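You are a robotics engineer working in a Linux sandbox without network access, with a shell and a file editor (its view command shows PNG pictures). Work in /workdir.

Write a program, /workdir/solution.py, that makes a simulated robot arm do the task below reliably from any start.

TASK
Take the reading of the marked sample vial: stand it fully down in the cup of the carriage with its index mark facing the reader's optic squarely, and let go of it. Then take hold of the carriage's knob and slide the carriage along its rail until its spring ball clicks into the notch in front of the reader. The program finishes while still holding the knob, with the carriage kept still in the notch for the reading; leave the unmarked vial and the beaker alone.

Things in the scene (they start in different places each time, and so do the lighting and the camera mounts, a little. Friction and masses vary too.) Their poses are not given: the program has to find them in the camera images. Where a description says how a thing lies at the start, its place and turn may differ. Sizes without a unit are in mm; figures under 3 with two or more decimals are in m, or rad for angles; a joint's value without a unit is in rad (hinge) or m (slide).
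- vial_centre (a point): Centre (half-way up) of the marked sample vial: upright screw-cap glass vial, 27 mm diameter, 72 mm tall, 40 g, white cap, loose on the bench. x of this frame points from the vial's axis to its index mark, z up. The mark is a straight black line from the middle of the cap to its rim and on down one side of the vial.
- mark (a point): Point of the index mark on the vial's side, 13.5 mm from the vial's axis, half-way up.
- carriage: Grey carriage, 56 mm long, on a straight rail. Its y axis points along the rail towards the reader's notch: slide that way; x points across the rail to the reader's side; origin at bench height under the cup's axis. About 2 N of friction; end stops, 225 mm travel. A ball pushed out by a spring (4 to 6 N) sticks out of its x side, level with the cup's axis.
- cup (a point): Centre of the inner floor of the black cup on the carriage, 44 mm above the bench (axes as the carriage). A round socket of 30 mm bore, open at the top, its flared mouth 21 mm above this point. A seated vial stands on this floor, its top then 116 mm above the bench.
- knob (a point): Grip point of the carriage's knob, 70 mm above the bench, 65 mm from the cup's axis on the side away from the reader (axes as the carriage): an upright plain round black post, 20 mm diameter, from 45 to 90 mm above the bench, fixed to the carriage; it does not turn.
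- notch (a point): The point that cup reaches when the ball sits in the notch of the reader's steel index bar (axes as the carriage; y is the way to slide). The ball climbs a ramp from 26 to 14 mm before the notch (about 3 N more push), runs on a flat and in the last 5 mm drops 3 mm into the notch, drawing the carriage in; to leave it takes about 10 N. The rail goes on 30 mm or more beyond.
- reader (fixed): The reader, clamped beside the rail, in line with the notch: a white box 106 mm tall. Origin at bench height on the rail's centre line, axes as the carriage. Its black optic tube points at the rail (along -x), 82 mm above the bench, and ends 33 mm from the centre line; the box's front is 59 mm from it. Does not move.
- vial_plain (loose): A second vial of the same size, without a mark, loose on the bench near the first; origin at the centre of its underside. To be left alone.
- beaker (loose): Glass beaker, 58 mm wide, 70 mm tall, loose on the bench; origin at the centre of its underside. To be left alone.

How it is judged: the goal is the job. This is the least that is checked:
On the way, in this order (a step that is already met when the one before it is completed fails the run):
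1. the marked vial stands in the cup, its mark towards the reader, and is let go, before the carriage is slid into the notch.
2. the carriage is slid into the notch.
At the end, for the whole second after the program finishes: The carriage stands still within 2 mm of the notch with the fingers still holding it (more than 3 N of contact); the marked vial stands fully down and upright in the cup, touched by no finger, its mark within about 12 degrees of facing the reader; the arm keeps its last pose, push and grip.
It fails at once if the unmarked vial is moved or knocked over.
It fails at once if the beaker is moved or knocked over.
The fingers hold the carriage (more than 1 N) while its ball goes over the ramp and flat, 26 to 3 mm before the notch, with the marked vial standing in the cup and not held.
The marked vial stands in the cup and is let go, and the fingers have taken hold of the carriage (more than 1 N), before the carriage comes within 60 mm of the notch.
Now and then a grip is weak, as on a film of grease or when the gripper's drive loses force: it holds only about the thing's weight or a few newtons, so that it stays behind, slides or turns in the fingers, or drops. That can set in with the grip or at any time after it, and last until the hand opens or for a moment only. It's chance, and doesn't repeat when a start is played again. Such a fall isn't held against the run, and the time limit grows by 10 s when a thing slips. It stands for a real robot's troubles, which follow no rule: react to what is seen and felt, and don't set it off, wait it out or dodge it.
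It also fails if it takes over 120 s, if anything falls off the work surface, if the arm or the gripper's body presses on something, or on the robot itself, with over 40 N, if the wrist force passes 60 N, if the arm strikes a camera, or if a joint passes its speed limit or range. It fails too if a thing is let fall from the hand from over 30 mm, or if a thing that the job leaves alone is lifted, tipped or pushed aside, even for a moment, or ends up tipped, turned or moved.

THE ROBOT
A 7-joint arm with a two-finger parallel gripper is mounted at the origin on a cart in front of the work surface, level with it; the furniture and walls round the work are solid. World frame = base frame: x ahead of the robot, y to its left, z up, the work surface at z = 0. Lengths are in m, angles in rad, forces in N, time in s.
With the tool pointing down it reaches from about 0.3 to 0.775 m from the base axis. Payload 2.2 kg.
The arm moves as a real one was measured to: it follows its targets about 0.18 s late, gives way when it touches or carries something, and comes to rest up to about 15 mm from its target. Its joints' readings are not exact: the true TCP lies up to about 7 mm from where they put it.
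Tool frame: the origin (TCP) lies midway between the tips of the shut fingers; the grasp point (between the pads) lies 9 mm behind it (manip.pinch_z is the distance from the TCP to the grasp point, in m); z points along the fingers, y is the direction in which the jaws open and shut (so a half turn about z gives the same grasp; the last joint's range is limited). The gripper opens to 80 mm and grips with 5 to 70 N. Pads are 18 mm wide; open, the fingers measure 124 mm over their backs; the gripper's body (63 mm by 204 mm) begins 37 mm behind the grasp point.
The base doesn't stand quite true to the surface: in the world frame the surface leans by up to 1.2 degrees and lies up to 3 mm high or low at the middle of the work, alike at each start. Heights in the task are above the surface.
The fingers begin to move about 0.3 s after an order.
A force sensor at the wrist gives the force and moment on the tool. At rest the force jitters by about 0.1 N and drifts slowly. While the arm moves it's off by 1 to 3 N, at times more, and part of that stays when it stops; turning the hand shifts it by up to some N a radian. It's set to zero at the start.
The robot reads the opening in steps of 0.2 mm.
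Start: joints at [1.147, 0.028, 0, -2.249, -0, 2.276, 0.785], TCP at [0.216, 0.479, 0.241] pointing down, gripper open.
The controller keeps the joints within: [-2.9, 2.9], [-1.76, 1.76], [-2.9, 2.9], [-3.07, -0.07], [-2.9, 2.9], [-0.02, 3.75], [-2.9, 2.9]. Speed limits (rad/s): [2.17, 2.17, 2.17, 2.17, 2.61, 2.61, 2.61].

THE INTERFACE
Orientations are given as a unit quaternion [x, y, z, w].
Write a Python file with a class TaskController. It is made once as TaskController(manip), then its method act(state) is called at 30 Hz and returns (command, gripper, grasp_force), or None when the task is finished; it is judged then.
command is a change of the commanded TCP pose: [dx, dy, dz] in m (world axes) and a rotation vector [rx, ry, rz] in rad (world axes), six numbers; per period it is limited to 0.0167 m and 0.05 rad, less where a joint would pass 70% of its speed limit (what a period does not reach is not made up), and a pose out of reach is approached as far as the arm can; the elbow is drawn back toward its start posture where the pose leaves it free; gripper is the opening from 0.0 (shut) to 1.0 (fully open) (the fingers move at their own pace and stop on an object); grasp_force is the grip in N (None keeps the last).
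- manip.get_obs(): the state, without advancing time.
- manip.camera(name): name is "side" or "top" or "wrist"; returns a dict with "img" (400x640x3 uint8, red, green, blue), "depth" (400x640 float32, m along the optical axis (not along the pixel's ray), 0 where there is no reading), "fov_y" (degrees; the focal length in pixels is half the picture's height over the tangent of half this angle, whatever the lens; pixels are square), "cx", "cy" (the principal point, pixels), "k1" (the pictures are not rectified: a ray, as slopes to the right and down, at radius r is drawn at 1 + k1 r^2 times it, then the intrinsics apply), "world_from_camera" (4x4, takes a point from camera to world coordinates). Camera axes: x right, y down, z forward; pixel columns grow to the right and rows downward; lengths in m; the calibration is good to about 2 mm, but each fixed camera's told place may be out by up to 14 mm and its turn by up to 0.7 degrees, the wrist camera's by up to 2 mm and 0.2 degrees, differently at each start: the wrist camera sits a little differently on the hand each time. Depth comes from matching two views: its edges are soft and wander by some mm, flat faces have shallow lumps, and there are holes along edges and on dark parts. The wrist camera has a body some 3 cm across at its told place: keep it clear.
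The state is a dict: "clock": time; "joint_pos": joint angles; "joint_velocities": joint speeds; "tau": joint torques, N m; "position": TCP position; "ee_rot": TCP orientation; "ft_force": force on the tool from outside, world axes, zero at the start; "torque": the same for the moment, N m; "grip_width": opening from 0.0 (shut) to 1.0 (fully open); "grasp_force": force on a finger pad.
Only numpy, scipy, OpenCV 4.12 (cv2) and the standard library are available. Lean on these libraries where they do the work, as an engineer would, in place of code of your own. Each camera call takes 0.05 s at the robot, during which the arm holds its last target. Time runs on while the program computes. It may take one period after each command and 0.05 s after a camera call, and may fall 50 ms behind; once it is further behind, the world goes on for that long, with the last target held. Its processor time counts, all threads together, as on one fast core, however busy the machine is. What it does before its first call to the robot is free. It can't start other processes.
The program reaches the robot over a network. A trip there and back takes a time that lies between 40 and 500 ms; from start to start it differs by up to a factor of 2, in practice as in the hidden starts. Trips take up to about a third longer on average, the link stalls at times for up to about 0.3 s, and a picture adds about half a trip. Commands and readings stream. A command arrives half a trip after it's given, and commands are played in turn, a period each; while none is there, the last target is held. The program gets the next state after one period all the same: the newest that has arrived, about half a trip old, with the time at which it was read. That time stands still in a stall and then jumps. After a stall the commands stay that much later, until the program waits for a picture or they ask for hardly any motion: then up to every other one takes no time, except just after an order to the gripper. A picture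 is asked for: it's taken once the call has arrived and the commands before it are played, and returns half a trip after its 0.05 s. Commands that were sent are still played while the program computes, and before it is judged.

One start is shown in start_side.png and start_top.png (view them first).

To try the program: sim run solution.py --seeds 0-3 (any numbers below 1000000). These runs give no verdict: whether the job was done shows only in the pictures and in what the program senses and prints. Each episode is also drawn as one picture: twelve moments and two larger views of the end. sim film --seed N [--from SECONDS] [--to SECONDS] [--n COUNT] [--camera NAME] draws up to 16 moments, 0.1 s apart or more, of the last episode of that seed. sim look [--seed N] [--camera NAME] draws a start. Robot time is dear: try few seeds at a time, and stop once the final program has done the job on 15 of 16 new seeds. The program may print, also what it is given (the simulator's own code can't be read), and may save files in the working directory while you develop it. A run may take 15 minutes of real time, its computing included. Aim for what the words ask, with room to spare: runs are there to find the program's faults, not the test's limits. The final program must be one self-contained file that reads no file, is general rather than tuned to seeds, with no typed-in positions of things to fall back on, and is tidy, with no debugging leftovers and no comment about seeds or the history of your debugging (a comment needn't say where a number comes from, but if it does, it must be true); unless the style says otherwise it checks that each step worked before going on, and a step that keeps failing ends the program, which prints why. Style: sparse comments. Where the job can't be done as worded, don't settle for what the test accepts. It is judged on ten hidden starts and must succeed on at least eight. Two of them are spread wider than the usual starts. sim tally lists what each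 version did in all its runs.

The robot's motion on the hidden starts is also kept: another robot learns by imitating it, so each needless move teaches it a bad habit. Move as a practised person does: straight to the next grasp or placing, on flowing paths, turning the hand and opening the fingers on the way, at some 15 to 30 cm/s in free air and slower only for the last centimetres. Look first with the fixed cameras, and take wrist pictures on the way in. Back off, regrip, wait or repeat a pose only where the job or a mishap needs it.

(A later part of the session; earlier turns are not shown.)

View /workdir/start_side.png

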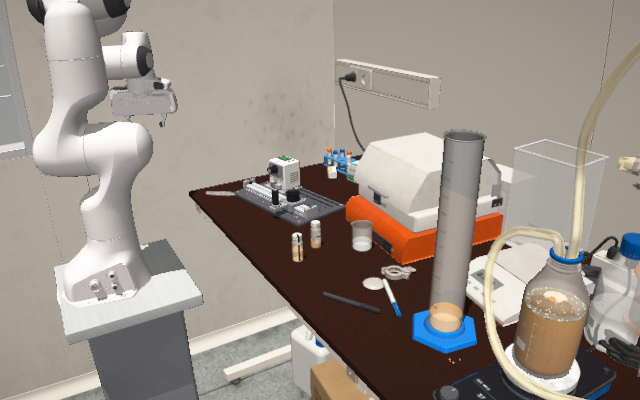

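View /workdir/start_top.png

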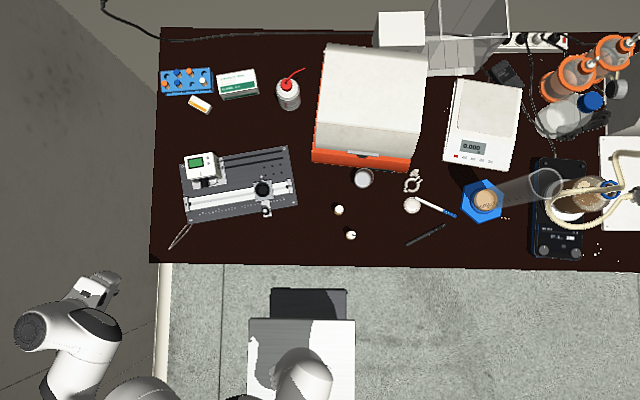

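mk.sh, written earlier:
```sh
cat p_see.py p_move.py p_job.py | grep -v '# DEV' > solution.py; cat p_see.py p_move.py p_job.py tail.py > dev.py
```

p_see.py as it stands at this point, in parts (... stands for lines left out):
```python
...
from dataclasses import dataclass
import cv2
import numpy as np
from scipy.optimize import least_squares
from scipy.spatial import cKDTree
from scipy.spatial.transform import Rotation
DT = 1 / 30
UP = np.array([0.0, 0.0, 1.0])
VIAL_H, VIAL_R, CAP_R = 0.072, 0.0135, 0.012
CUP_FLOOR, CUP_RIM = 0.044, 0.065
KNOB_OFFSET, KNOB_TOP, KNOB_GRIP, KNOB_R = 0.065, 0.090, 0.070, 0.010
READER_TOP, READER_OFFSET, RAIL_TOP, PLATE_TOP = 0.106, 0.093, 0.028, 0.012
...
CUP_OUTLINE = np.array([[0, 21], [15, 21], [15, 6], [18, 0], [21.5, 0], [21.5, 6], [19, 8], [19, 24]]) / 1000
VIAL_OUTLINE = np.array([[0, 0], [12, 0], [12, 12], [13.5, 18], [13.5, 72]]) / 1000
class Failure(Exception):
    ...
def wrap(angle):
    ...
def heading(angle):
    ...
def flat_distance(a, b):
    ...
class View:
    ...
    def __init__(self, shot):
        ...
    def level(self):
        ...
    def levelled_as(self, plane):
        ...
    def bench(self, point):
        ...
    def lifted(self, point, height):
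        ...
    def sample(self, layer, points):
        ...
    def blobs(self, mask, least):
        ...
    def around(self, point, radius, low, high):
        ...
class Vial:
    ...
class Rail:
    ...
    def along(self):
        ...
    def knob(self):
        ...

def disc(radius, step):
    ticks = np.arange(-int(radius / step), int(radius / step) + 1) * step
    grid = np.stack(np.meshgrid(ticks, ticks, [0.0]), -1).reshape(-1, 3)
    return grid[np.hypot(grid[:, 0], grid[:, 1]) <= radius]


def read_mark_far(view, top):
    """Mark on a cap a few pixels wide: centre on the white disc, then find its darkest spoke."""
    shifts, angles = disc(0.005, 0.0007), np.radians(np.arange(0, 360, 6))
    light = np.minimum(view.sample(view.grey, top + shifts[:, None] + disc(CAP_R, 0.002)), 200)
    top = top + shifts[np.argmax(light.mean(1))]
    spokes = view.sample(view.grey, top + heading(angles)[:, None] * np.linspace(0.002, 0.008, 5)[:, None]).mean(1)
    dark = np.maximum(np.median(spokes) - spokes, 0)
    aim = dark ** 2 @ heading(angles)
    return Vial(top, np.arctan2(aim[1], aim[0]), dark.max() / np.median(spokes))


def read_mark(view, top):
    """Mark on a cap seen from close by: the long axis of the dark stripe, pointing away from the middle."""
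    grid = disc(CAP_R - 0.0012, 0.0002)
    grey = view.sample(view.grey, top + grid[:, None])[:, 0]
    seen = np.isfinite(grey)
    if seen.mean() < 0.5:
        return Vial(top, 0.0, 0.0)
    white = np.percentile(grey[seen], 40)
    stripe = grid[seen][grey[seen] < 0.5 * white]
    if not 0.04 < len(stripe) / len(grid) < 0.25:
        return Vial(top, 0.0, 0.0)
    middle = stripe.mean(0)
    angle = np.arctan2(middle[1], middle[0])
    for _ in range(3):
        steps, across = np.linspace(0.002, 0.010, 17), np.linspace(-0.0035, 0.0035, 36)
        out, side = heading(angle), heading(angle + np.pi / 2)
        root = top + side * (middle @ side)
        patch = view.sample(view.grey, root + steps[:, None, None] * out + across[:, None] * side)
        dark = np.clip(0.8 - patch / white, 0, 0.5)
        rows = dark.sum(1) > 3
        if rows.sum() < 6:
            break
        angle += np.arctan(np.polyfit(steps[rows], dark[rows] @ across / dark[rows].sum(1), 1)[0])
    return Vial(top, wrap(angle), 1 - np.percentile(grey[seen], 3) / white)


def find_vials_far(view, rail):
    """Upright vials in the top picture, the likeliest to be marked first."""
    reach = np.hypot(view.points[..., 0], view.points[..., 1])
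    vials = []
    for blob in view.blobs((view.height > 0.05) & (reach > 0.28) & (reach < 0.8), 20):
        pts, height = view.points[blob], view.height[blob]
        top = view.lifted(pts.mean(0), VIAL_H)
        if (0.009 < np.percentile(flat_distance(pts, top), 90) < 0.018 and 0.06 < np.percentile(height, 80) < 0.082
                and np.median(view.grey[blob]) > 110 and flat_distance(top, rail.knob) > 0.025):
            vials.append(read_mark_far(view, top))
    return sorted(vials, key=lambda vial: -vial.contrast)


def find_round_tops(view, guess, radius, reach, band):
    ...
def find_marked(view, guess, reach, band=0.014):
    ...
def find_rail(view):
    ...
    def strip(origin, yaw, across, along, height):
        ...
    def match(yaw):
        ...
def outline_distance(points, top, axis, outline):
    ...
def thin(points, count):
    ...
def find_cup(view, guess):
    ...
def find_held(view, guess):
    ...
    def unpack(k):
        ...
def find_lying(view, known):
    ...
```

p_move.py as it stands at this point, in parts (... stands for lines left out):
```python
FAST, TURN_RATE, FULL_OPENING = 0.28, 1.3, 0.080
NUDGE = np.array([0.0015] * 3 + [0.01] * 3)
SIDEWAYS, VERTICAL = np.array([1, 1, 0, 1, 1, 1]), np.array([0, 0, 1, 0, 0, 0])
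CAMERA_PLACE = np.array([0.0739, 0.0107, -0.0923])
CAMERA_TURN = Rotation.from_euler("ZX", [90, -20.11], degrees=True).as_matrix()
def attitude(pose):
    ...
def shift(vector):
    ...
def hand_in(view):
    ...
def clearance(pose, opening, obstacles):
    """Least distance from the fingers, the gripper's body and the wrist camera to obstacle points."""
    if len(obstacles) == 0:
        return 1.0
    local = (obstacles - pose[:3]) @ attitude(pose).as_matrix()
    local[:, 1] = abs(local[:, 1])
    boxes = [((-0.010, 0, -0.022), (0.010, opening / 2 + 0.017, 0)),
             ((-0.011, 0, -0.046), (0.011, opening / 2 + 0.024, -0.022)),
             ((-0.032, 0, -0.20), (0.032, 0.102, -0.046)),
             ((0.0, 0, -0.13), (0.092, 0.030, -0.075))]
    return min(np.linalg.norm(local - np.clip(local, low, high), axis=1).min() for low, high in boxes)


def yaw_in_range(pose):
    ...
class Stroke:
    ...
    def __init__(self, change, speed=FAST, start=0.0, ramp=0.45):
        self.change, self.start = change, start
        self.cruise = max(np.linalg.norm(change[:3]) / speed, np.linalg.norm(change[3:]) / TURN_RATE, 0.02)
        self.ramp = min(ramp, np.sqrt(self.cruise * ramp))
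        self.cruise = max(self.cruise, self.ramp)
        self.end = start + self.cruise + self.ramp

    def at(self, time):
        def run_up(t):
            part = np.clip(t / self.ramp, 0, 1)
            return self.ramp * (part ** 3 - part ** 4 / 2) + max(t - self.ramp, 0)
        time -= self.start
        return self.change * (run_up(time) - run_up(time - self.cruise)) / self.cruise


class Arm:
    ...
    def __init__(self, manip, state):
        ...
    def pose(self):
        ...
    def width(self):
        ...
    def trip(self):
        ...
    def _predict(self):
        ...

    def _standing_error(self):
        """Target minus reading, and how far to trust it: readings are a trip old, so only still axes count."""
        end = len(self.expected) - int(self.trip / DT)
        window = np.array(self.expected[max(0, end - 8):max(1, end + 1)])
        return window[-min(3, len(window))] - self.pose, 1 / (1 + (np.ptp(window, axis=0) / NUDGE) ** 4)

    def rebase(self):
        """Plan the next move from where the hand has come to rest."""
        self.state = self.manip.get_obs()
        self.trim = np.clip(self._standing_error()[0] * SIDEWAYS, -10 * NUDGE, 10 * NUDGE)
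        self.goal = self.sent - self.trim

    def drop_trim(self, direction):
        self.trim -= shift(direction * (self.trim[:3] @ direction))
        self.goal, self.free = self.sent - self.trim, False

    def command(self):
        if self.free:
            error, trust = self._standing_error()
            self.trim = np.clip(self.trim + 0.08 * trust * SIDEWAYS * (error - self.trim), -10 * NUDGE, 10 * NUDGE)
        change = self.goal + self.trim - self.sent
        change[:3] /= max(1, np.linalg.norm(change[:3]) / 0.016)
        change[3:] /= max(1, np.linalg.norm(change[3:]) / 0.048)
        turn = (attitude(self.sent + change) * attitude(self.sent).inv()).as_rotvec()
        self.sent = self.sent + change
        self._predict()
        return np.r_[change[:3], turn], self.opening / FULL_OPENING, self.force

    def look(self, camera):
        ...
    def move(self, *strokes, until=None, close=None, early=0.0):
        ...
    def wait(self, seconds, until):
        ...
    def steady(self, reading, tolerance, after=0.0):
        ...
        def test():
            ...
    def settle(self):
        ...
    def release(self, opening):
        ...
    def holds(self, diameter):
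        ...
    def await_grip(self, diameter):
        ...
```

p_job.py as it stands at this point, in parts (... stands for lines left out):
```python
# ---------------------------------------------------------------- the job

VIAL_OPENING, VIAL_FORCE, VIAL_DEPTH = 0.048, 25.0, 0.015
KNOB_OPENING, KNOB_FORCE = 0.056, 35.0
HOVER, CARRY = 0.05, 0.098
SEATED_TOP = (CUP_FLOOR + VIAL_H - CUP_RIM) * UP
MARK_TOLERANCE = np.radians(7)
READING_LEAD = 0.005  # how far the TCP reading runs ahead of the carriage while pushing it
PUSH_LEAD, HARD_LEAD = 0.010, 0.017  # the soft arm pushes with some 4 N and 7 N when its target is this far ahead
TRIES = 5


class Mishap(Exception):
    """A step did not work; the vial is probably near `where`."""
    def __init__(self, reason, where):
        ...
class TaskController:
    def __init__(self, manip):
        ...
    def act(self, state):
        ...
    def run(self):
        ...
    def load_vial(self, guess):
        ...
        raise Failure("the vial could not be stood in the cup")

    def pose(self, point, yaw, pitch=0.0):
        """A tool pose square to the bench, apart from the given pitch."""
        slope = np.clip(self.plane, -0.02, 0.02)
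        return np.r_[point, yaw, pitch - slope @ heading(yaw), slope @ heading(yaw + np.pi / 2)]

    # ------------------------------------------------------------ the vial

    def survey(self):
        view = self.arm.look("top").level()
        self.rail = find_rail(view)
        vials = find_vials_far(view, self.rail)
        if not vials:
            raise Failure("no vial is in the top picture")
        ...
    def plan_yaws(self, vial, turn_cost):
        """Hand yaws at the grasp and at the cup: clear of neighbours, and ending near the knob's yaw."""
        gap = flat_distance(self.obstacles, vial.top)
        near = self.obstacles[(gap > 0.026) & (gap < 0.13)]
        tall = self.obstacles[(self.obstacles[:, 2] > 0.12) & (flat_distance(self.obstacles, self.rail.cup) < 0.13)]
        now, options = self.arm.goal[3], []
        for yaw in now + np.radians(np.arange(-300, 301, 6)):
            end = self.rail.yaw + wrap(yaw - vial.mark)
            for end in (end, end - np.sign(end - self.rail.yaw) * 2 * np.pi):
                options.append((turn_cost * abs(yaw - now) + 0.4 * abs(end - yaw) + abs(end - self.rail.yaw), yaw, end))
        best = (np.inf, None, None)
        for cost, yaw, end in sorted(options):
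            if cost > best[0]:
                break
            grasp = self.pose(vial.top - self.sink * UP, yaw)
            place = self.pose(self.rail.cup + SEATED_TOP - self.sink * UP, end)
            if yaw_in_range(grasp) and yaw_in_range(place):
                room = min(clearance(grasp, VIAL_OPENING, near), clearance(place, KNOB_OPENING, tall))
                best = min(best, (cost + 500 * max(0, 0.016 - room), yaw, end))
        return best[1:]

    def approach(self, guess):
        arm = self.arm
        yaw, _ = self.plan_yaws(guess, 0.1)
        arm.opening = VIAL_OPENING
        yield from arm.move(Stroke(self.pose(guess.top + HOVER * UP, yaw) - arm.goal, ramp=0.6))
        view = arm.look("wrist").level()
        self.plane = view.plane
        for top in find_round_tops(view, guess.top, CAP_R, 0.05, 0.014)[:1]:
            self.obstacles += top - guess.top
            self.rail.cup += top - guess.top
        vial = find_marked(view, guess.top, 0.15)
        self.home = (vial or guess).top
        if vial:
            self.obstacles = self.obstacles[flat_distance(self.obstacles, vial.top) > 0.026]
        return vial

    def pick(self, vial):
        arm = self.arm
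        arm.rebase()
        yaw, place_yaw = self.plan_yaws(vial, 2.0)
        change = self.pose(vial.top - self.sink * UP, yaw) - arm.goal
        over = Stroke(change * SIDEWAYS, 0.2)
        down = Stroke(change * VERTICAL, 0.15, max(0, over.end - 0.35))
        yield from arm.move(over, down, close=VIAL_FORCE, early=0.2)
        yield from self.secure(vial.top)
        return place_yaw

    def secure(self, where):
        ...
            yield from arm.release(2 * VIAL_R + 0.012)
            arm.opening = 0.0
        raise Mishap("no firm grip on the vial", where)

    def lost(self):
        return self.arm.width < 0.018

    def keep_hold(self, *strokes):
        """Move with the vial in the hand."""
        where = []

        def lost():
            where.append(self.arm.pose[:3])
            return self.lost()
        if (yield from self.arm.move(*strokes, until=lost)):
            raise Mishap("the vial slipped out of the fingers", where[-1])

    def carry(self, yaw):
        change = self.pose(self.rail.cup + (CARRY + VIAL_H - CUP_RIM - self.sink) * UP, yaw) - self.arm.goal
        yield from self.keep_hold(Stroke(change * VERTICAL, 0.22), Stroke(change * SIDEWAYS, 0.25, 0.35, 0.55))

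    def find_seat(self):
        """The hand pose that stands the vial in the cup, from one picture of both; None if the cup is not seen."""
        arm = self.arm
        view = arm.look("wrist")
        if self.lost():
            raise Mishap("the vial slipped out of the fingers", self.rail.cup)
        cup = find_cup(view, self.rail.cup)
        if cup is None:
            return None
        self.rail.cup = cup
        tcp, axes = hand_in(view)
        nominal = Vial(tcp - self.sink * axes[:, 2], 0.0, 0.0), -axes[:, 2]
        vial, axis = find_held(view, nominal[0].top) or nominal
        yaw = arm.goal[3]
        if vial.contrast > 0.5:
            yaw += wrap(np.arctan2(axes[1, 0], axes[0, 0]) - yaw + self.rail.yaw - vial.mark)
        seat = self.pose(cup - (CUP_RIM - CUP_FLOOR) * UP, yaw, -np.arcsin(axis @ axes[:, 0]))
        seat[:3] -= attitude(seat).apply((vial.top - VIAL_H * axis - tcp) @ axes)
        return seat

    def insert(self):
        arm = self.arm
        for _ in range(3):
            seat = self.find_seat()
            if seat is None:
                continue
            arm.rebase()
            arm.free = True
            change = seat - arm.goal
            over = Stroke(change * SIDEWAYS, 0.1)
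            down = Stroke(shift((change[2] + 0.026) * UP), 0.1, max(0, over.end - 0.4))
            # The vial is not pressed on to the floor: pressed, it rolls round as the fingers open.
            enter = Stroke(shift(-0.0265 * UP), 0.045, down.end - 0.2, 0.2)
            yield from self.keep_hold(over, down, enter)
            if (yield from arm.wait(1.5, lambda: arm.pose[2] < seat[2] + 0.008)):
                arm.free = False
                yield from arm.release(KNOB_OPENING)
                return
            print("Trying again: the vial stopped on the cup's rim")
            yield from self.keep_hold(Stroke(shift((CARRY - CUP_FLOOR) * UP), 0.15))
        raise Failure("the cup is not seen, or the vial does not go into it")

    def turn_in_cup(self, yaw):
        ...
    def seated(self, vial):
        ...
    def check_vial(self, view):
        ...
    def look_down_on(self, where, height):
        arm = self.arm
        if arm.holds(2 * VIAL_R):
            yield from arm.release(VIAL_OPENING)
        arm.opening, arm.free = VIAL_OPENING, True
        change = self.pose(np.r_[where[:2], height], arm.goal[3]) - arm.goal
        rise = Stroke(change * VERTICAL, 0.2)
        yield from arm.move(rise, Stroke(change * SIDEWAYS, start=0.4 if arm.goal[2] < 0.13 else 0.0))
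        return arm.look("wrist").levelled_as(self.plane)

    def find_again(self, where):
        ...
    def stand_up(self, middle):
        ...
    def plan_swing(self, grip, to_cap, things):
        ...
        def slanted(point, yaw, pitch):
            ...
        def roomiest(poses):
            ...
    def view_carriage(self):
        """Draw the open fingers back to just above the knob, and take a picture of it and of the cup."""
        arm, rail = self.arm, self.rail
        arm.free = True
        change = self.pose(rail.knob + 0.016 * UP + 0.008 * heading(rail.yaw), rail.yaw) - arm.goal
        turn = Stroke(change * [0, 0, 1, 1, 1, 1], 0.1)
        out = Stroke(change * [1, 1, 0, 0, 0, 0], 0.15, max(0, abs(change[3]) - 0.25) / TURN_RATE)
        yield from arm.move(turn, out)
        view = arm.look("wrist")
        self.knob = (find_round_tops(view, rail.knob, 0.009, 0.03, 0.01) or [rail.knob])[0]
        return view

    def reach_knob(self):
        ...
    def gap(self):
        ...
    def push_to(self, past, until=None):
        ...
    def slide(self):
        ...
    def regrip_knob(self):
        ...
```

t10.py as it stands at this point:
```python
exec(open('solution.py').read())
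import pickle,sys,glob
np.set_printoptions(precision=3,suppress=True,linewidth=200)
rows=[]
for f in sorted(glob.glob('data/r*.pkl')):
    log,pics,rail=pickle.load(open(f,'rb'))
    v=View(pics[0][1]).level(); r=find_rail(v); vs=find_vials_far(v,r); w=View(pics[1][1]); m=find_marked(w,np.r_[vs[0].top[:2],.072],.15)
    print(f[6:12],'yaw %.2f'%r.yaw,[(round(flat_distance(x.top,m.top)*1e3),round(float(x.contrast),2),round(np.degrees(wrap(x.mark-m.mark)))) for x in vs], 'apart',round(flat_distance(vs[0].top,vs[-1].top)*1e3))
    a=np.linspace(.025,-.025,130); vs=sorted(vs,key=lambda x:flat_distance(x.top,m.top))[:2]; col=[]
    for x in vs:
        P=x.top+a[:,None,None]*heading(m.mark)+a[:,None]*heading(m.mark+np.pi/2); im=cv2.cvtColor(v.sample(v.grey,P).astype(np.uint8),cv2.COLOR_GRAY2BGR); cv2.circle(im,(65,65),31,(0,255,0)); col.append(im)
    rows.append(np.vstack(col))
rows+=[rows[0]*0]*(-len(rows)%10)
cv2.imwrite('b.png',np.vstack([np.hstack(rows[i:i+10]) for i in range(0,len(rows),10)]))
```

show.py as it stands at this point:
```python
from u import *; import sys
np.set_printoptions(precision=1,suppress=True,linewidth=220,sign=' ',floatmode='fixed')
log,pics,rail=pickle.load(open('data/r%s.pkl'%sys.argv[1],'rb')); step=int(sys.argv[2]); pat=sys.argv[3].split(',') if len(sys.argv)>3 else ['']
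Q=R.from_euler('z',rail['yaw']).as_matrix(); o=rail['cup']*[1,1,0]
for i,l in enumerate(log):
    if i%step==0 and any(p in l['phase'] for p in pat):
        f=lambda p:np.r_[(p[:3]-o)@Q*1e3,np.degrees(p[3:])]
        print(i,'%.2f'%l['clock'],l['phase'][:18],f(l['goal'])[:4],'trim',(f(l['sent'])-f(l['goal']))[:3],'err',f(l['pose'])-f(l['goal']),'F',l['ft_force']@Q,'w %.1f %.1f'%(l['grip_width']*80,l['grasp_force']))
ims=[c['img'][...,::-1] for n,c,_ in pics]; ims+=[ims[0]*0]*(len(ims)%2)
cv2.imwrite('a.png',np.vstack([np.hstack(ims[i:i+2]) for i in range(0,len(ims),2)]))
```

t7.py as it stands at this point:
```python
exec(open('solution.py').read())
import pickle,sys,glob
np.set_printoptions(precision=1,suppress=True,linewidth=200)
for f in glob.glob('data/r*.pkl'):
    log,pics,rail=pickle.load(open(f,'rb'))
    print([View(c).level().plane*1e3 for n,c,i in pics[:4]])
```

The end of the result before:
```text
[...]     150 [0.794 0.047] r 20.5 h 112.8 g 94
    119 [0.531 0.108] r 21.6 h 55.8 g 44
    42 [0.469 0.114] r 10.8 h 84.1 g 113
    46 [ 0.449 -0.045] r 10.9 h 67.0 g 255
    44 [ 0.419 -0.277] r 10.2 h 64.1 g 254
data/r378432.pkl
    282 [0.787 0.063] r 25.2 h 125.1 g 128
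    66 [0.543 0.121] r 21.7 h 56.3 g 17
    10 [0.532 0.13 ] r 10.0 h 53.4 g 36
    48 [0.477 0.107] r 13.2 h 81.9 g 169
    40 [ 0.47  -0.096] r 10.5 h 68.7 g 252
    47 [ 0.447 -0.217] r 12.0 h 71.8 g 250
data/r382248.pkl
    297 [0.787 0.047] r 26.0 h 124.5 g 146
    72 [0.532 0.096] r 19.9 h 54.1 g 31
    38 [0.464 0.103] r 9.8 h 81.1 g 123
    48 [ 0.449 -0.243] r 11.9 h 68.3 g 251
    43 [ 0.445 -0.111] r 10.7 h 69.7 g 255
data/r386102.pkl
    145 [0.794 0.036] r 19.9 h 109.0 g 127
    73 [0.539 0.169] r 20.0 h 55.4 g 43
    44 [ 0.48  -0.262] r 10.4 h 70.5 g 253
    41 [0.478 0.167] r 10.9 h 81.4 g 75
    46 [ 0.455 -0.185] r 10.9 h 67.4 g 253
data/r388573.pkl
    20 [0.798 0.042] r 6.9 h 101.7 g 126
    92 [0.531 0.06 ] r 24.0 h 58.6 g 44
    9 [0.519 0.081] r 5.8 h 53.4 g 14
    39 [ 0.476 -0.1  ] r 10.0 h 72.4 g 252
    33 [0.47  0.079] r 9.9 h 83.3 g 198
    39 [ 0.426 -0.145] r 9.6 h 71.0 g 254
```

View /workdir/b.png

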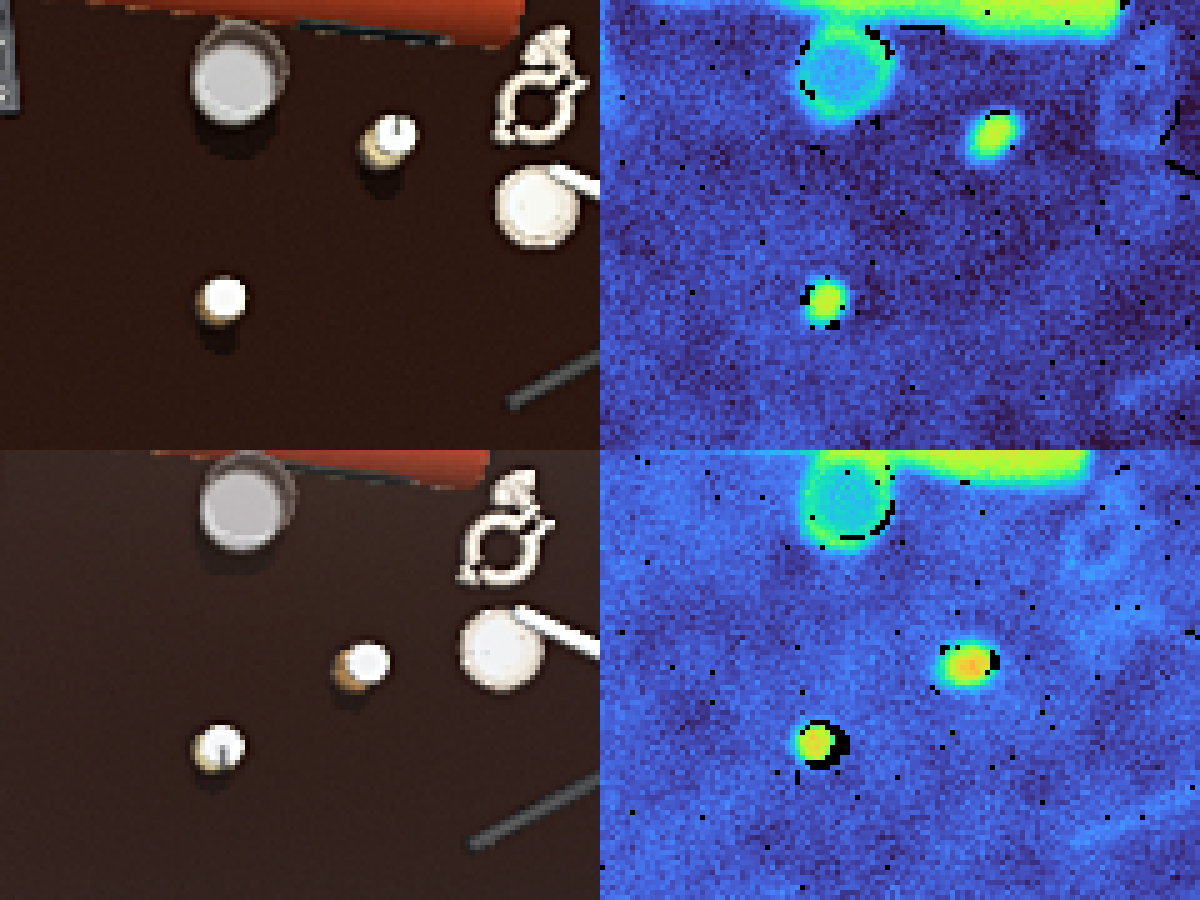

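```bash
cd /workdir; python - <<'E'
s=open('p_see.py').read()
a=s.index('def read_mark_far'); b=s.index('def read_mark(')
s=s[:a]+'''def read_mark_far(view, top):
    """Mark on a cap a few pixels wide: centre on the rim's far side, then find the darkest spoke."""
    away = top - view.pose[:3, 3]
    rim = heading(np.arctan2(away[1], away[0]) + np.linspace(-1.9, 1.9, 25))
    spots = top + disc(0.007, 0.0005)[:, None]
    edge = view.sample(view.grey, spots + rim * (CAP_R - 0.0015)) - view.sample(view.grey, spots + rim * (CAP_R + 0.0015))
    top, angles = spots[np.argmax(edge.mean(1)), 0], np.radians(np.arange(0, 360, 6))
    spokes = view.sample(view.grey, top + heading(angles)[:, None] * np.linspace(0.003, 0.009, 5)[:, None]).mean(1)
    dark = np.maximum(np.median(spokes) - spokes, 0)
    aim = dark ** 2 @ heading(angles)
    return Vial(top, np.arctan2(aim[1], aim[0]), dark.max() / np.median(spokes))


'''+s[b:]
s=s.replace('''    for blob in view.blobs((view.height > 0.05) & (reach > 0.28) & (reach < 0.8), 20):
        pts, height = view.points[blob], view.height[blob]
        top = view.lifted(pts.mean(0), VIAL_H)
        if (0.009 < np.percentile(flat_distance(pts, top), 90) < 0.018 and 0.06 < np.percentile(height, 80) < 0.082
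                and np.median(view.grey[blob]) > 110 and flat_distance(top, rail.knob) > 0.025):
''','''    white = cv2.morphologyEx(view.grey, cv2.MORPH_CLOSE, np.ones((3, 3))) > 140
    for blob in view.blobs(white & (view.height > 0.048) & (reach > 0.28) & (reach < 0.78), 12):
        pts, height = view.points[blob], view.height[blob]
        top = view.lifted(pts.mean(0), VIAL_H)
        if (0.005 < np.percentile(flat_distance(pts, top), 90) < 0.018 and 0.056 < np.percentile(height, 80) < 0.085
                and flat_distance(top, rail.knob) > 0.025):
''')
open('p_see.py','w').write(s)

s=open('p_move.py').read()
a=s.index('    def rebase'); b=s.index('    def command')
s=s[:a]+'''    def rebase(self, drag=None):
        """Plan the next move from where the hand rests, or allow for a known `drag` towards the base instead."""
        self.state = self.manip.get_obs()
        self.trim = np.clip(self._standing_error()[0] * SIDEWAYS, -10 * NUDGE, 10 * NUDGE)
        self.free = drag is None
        if drag is not None:
            self.trim[:2] = drag * self.sent[:2] / np.hypot(*self.sent[:2])
        self.goal = self.sent - self.trim

'''+s[b:]
open('p_move.py','w').write(s)

s=open('p_job.py').read()
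s=s.replace('''        arm.rebase()
        yaw, place_yaw''','''        arm.rebase(DESCENT_DRAG)
        yaw, place_yaw''')
s=s.replace('''        arm.rebase()
        # Sticking across the rail comes loose as the hand goes down, so it is not trimmed out.
        arm.drop_trim(heading(self.rail.yaw))
''','''        arm.rebase(drag=0.0)
''')
s=s.replace('''            arm.rebase()
            arm.free = True
''','''            arm.rebase()
''')
s=s.replace('''        arm = self.arm
        arm.rebase()
        yield from self.keep_hold(Stroke(self.pose(arm.goal[:3] + 0.002 * UP, yaw) - arm.goal))''','''        arm = self.arm
        yield from self.keep_hold(Stroke(self.pose(arm.goal[:3], yaw) - arm.goal))''')
s=s.replace("READING_LEAD = 0.005","DESCENT_DRAG = 0.0055  # joint friction leaves the hand this much nearer the base after a long descent\nREADING_LEAD = 0.006")
a=s.index('    def keep_hold'); b=s.index('    def find_seat')
s=s[:a]+'''    def keep_hold(self, *strokes, until=lambda: False):
        """Move with the vial in the hand."""
        stopped = yield from self.arm.move(*strokes, until=lambda: self.lost() or until())
        if self.lost():
            raise Mishap("the vial slipped out of the fingers", self.arm.pose[:3])
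        return stopped

    def carry(self, yaw):
        arm, start = self.arm, self.arm.goal.copy()

        def weak_at_lift():
            return not arm.holds(2 * VIAL_R) and flat_distance(arm.goal, start) < 0.01

        change = self.pose(self.rail.cup + (CARRY + VIAL_H - CUP_RIM - self.sink) * UP, yaw) - start
        lift, across = Stroke(change * VERTICAL, 0.22), Stroke(change * SIDEWAYS, 0.25, 0.35, 0.55)
        if (yield from self.keep_hold(lift, across, until=weak_at_lift)):
            yield from arm.settle()
            back = Stroke((start - arm.goal) * SIDEWAYS, 0.1)
            yield from self.keep_hold(back, Stroke((start - arm.goal) * VERTICAL, 0.06, back.end - 0.2))
            yield from arm.settle()
            raise Mishap("the grip went weak, so the vial was put back", start[:3])

'''+s[b:]
s=s.replace('''        if arm.holds(2 * VIAL_R):
            yield from arm.release(VIAL_OPENING)
        arm.opening''','''        if arm.opening == 0 and not self.lost():
            yield from arm.release(VIAL_OPENING)
        arm.opening''')
open('p_job.py','w').write(s)
E
sh mk.sh; sed -i 's/rows.append(np.vstack(col))/rows.append(np.vstack((col*2)[:2]))/' t10.py; python t10.py
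```

View /workdir/b.png

```text
357944 yaw 0.11 [(6, 0.59, 4), (135, 0.01, -122)] apart 130
359249 yaw -0.10 [(6, 0.54, 0), (64, 0.01, -80)] apart 70
361920 yaw 0.11 [(14, 0.44, -6), (142, 0.02, 161)] apart 140
363506 yaw -0.04 [(4, 0.5, -7), (97, 0.01, -33)] apart 98
371797 yaw -0.17 [(11, 0.49, -5), (63, 0.01, -60)] apart 60
377738 yaw -0.10 [(2, 0.56, 0), (236, 0.01, 29)] apart 237
378432 yaw 0.18 [(24, 0.61, -5), (111, 0.01, -52)] apart 126
382248 yaw -0.17 [(18, 0.58, -5), (130, 0.01, 116)] apart 138
386102 yaw 0.03 [(6, 0.66, 1), (76, 0.02, 72)] apart 80
388573 yaw -0.20 [(5, 0.5, -1), (66, 0.01, 73)] apart 62
```

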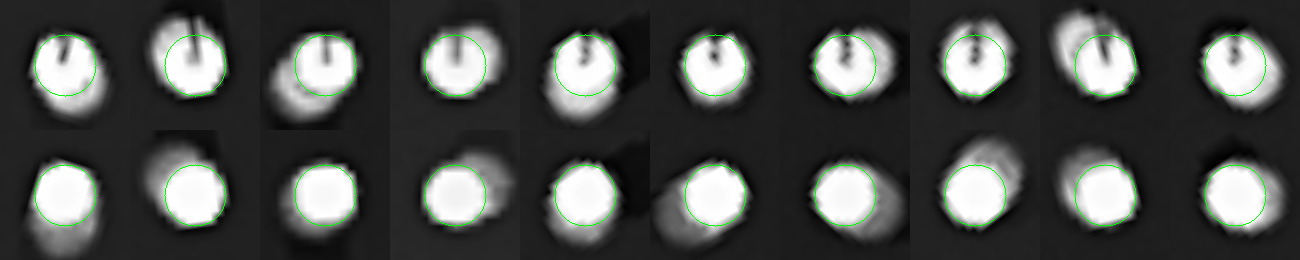

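```bash
cd /workdir; cat > t12.py <<'E'
exec(open('solution.py').read())
import pickle,sys,glob
np.set_printoptions(precision=3,suppress=True,linewidth=200)
for f in (['data/r%s.pkl'%k for k in sys.argv[1:]] or sorted(glob.glob('data/r*.pkl'))):
    log,pics,rail=pickle.load(open(f,'rb'))
    v=View(pics[0][1]).level(); r=find_rail(v); vs=find_vials_far(v,r); off=(rail['cup']-r.cup)*[1,1,0]
    k=(v.height>.12)&(v.points[...,0]>.36)&(v.points[...,0]<.85)&(abs(v.points[...,1])<.55); P=np.c_[v.points[k][:,:2],v.height[k]]+off
    c=[(clearance(l['pose'],l['grip_width']*.08,P),l['phase'][:22]) for l in log[::4]]
    pl=np.array([vs[1].top+off+.0135*heading(a)-z*UP for a in np.arange(0,6.3,.3) for z in (0,.02)])
    c2=[(clearance(l['pose'],l['grip_width']*.08,pl),l['phase'][:22]) for l in log[::2]]
    print(f[6:12],'cup',rail['cup'][:2],'vial',vs[0].top[:2],'tall %.3f %s'%min(c),'| plain %.3f %s'%min(c2), 'q7',np.round([min(l['joint_pos'][6] for l in log),max(l['joint_pos'][6] for l in log)],2))
E
python t12.py; python show.py 361920 1000 >/dev/null
```

View /workdir/a.png

```text
357944 cup [0.54 0.09] vial [ 0.48  -0.163] tall 0.035 load_vial/carry/keep_h | plain 0.029 load_vial/carry/keep_h q7 [0.73 1.53]
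359249 cup [0.528 0.148] vial [ 0.413 -0.169] tall 0.088 load_vial/carry/keep_h | plain 0.023 load_vial/pick/secure/ q7 [-1.41  1.48]
361920 cup [0.613 0.054] vial [ 0.547 -0.228] tall 0.002 load_vial/view_carriag | plain 0.058 load_vial/pick/secure/ q7 [-2.37  1.08]
363506 cup [0.532 0.071] vial [ 0.432 -0.159] tall 0.046 load_vial/pick/move | plain 0.040 load_vial/pick/move q7 [-1.69  2.27]
371797 cup [0.508 0.056] vial [ 0.499 -0.167] tall 0.034 carry/move | plain 0.024 pick/await_grip/wait q7 [0.79 1.51]
377738 cup [0.535 0.108] vial [ 0.448 -0.043] tall 0.098 load_vial/carry/keep_h | plain 0.121 load_vial/carry/keep_h q7 [0.79 1.43]
378432 cup [0.551 0.104] vial [ 0.472 -0.095] tall 0.044 load_vial/carry/keep_h | plain 0.064 load_vial/carry/keep_h q7 [0.31 2.42]
382248 cup [0.54  0.088] vial [ 0.445 -0.11 ] tall 0.062 carry/move | plain 0.057 carry/move q7 [-2.05  1.4 ]
386102 cup [0.548 0.179] vial [ 0.481 -0.26 ] tall 0.029 carry/move | plain 0.039 pick/await_grip/wait q7 [-1.54  1.35]
388573 cup [0.522 0.062] vial [ 0.427 -0.143] tall 0.084 go_to_knob/move | plain 0.022 pick/await_grip/wait q7 [0.76 2.22]
```

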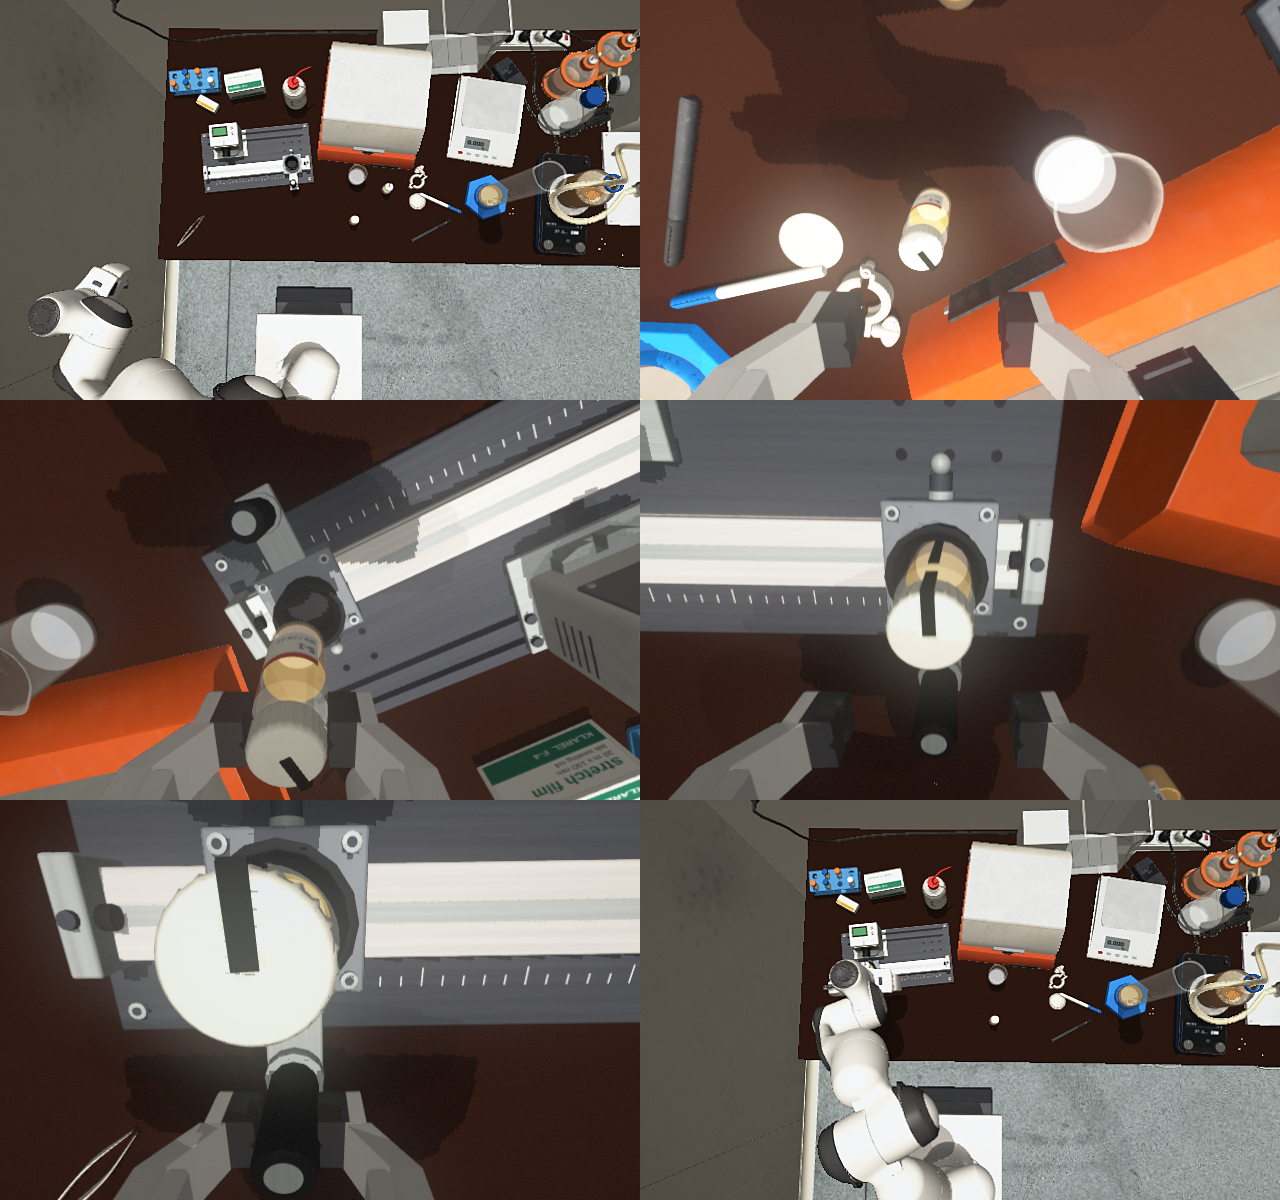

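```bash
cd /workdir; python - <<'E'
s=open('p_move.py').read()
s=s.replace("((-0.032, 0, -0.20),","((-0.032, 0, -0.4),").replace("((0.0, 0, -0.13),","((0.0, 0, -0.4),")
s=s.replace("        self.change, self.start = change, start\n","        self.change, self.start, self.bow = change, start, np.zeros(6)\n")
s=s.replace('''        return self.change * (run_up(time) - run_up(time - self.cruise)) / self.cruise
''','''        done = (run_up(time) - run_up(time - self.cruise)) / self.cruise
        return self.change * done + self.bow * 4 * done * (1 - done)
''')
open('p_move.py','w').write(s)
s=open('p_job.py').read()
s=s.replace('''    # ------------------------------------------------------------ the vial
''','''    def steer(self, main, *others):
        """The strokes, with the main one bowed towards the base if the hand would pass close to something tall."""
        origin, strokes = self.arm.goal, (main, *others)
        tall = self.obstacles[self.obstacles[:, 2] > 0.12]
        middle = origin + main.change / 2
        inward = shift(0.3 * UP - heading(np.arctan2(middle[1], middle[0])))

        def room(bow):
            main.bow = bow * inward
            poses = [origin + sum(stroke.at(time) for stroke in strokes)
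                     for time in main.start + (main.end - main.start) * np.linspace(0.1, 0.9, 17)]
            return min(clearance(pose, 0, tall[flat_distance(tall, pose) < 0.135]) for pose in poses)

        if room(0.0) < 0.02:
            main.bow = inward * max((0.0, 0.02, 0.04, 0.07), key=lambda bow: min(room(bow), 0.02) - 0.03 * bow)
        return strokes

    # ------------------------------------------------------------ the vial
''')
s=s.replace("arm.move(Stroke(self.pose(guess.top + HOVER * UP, yaw) - arm.goal, ramp=0.6))","arm.move(*self.steer(Stroke(self.pose(guess.top + HOVER * UP, yaw) - arm.goal, ramp=0.6)))")
s=s.replace('''        yield from arm.move(over, down, close=VIAL_FORCE, early=0.2)''','''        strokes = self.steer(over, down) if over.cruise > 0.4 else (over, down)
        yield from arm.move(*strokes, close=VIAL_FORCE, early=0.2)''')
s=s.replace('''self.keep_hold(lift, across, until=weak_at_lift)):
            yield from arm.settle()
''','''self.keep_hold(*self.steer(across, lift), until=weak_at_lift)):
            yield from arm.settle()
            if arm.holds(2 * VIAL_R):
                return (yield from self.carry(yaw))
''')
s=s.replace("clearance(place, KNOB_OPENING, tall))","clearance(place, KNOB_OPENING, tall) - 0.004)")
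s=s.replace('''        yield from arm.move(rise, Stroke(change * SIDEWAYS, start=0.4 if arm.goal[2] < 0.13 else 0.0))''','''        yield from arm.move(*self.steer(Stroke(change * SIDEWAYS, start=0.4 if arm.goal[2] < 0.13 else 0.0), rise))''')
a=s.index("        change = self.pose(rail.knob + 0.016"); b=s.index('''        view = arm.look("wrist")
        self.knob''')
s=s[:a]+'''        change = self.pose(rail.knob + 0.016 * UP + 0.008 * heading(rail.yaw), rail.yaw) - arm.goal
        if abs(change[3]) < 0.5:
            turn = Stroke(change * [0, 0, 1, 1, 1, 1], 0.1)
            strokes = turn, Stroke(change * [1, 1, 0, 0, 0, 0], 0.15, max(0, abs(change[3]) - 0.2) / TURN_RATE)
        else:
            rise = Stroke(change * VERTICAL + shift(0.026 * UP), 0.15)
            strokes = self.steer(Stroke(change * SIDEWAYS, 0.15, rise.end - 0.25), rise)
        yield from arm.move(*strokes)
'''+s[b:]
s=s.replace('"""Draw the open fingers back to just above the knob, and take a picture of it and of the cup."""','"""Take the open fingers past the vial, or over it if they must turn far, and look at the knob and the cup."""')
open('p_job.py','w').write(s)
E
sh mk.sh
cat > inj.py <<'E'

_D = TaskController
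class TaskController(_D):
    """Injects faults for testing the recovery paths."""
    done = False
    def carry(self, yaw):
        if MODE == 'topple' and not self.done:
            self.done = True; arm = self.arm
            yield from arm.move(Stroke(np.array([0,0,.008,0,0,0]),.05))
            yield from arm.move(Stroke(np.array([0,0,-.008,0,.55,0]),.05))
            yield from arm.settle(); yield from arm.release(.06); yield from arm.wait(1.2, lambda: False)
            raise Mishap('injected topple', arm.pose[:3])
        yield from super().carry(yaw)
    def find_seat(self):
        seat = super().find_seat()
        if MODE == 'faults':
            self.n = getattr(self,'n',0)+1
            if self.n == 1: seat[:3] += .011*heading(self.rail.yaw)
            if self.n == 2: seat[3] += .3
        return seat
    def act(self, st):
        r = super().act(st)
        if r is not None and MODE == 'faults' and self.notch is not None:
            k = getattr(self,'k',0); lim = (0.12, 0.022, 0)[k]
            if r[1] == 0 and self.arm.width < .03 and k < 2 and self.gap() < lim: self.weak = True
            if getattr(self,'weak',False):
                if r[1] > 0: self.weak = False; self.k = k+1
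                else: r = (r[0], r[1], 5.0)
        return r
E
(cat dev.py inj.py; echo "MODE='topple'") > dev_t.py; (cat dev.py inj.py; echo "MODE='faults'") > dev_f.py
sim run dev.py --seeds 9; sim run dev_f.py --seeds 7; sim run dev_t.py --seeds 7; python t12.py 361920
```

```text
seed 9: ran (22.12 s, 0.07 s of it while the program computed)
  peaks (forces smoothed over 0.04 s; joint_speed as a share of its limit): {'wrist_N': 9.82, 'joint_speed': 0.53}
  printed:
    seated [-1.2 -2.6  0.7] 2.5
    gap -1.0 lead 9.0
    log 361920 t 19.5583 trips [0.3  0.24 0.35 0.38 0.34]
seed 9 drawn, picture: /workdir/pics/film_15_9.png
1 run
seed 7: ran (38.55 s, 0.35 s of it while the program computed)
  peaks (forces smoothed over 0.04 s; joint_speed as a share of its limit): {'wrist_N': 10.82, 'joint_speed': 0.26}
  printed:
    Trying again: the vial stopped on the cup's rim
    seated [-0.3 -0.3  0.6] 16.0
    Trying again: the mark is 16 degrees off
    seated [ 0.2 -0.3  0.6] 1.3
    gap 9.9 lead 9.6
    Gripping again: the grip on the knob is weak
    gap -0.9 lead 9.1
    Gripping again: the grip on the knob is weak
    gap -0.8 lead 9.2
    log 377738 t 35.9417 trips [0.3  0.26 0.4  0.33 0.5  0.33 0.36 0.39]
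seed 7 drawn, picture: /workdir/pics/film_16_7.png
1 run
seed 7: ran (21.64 s, 0.19 s of it while the program computed)
  peaks (forces smoothed over 0.04 s; joint_speed as a share of its limit): {'wrist_N': 6.7, 'joint_speed': 0.59}
  printed:
    Trying again: injected topple
    Trying again: no firm grip on the vial
    Stopped: there is no room to stand the fallen vial up
    log 377738 t 18.5667 trips [0.3  0.26 0.4  0.45 0.43 0.34]
seed 7 drawn, picture: /workdir/pics/film_17_7.png
1 run
361920 cup [0.613 0.054] vial [ 0.547 -0.228] tall 0.016 load_vial/view_carriag | plain 0.060 load_vial/pick/secure/ q7 [-2.48  1.08]
```

```bash
cd /workdir; python show.py 377738 1000 >/dev/null
```

View /workdir/a.png

View /workdir/pics/film_16_7.png

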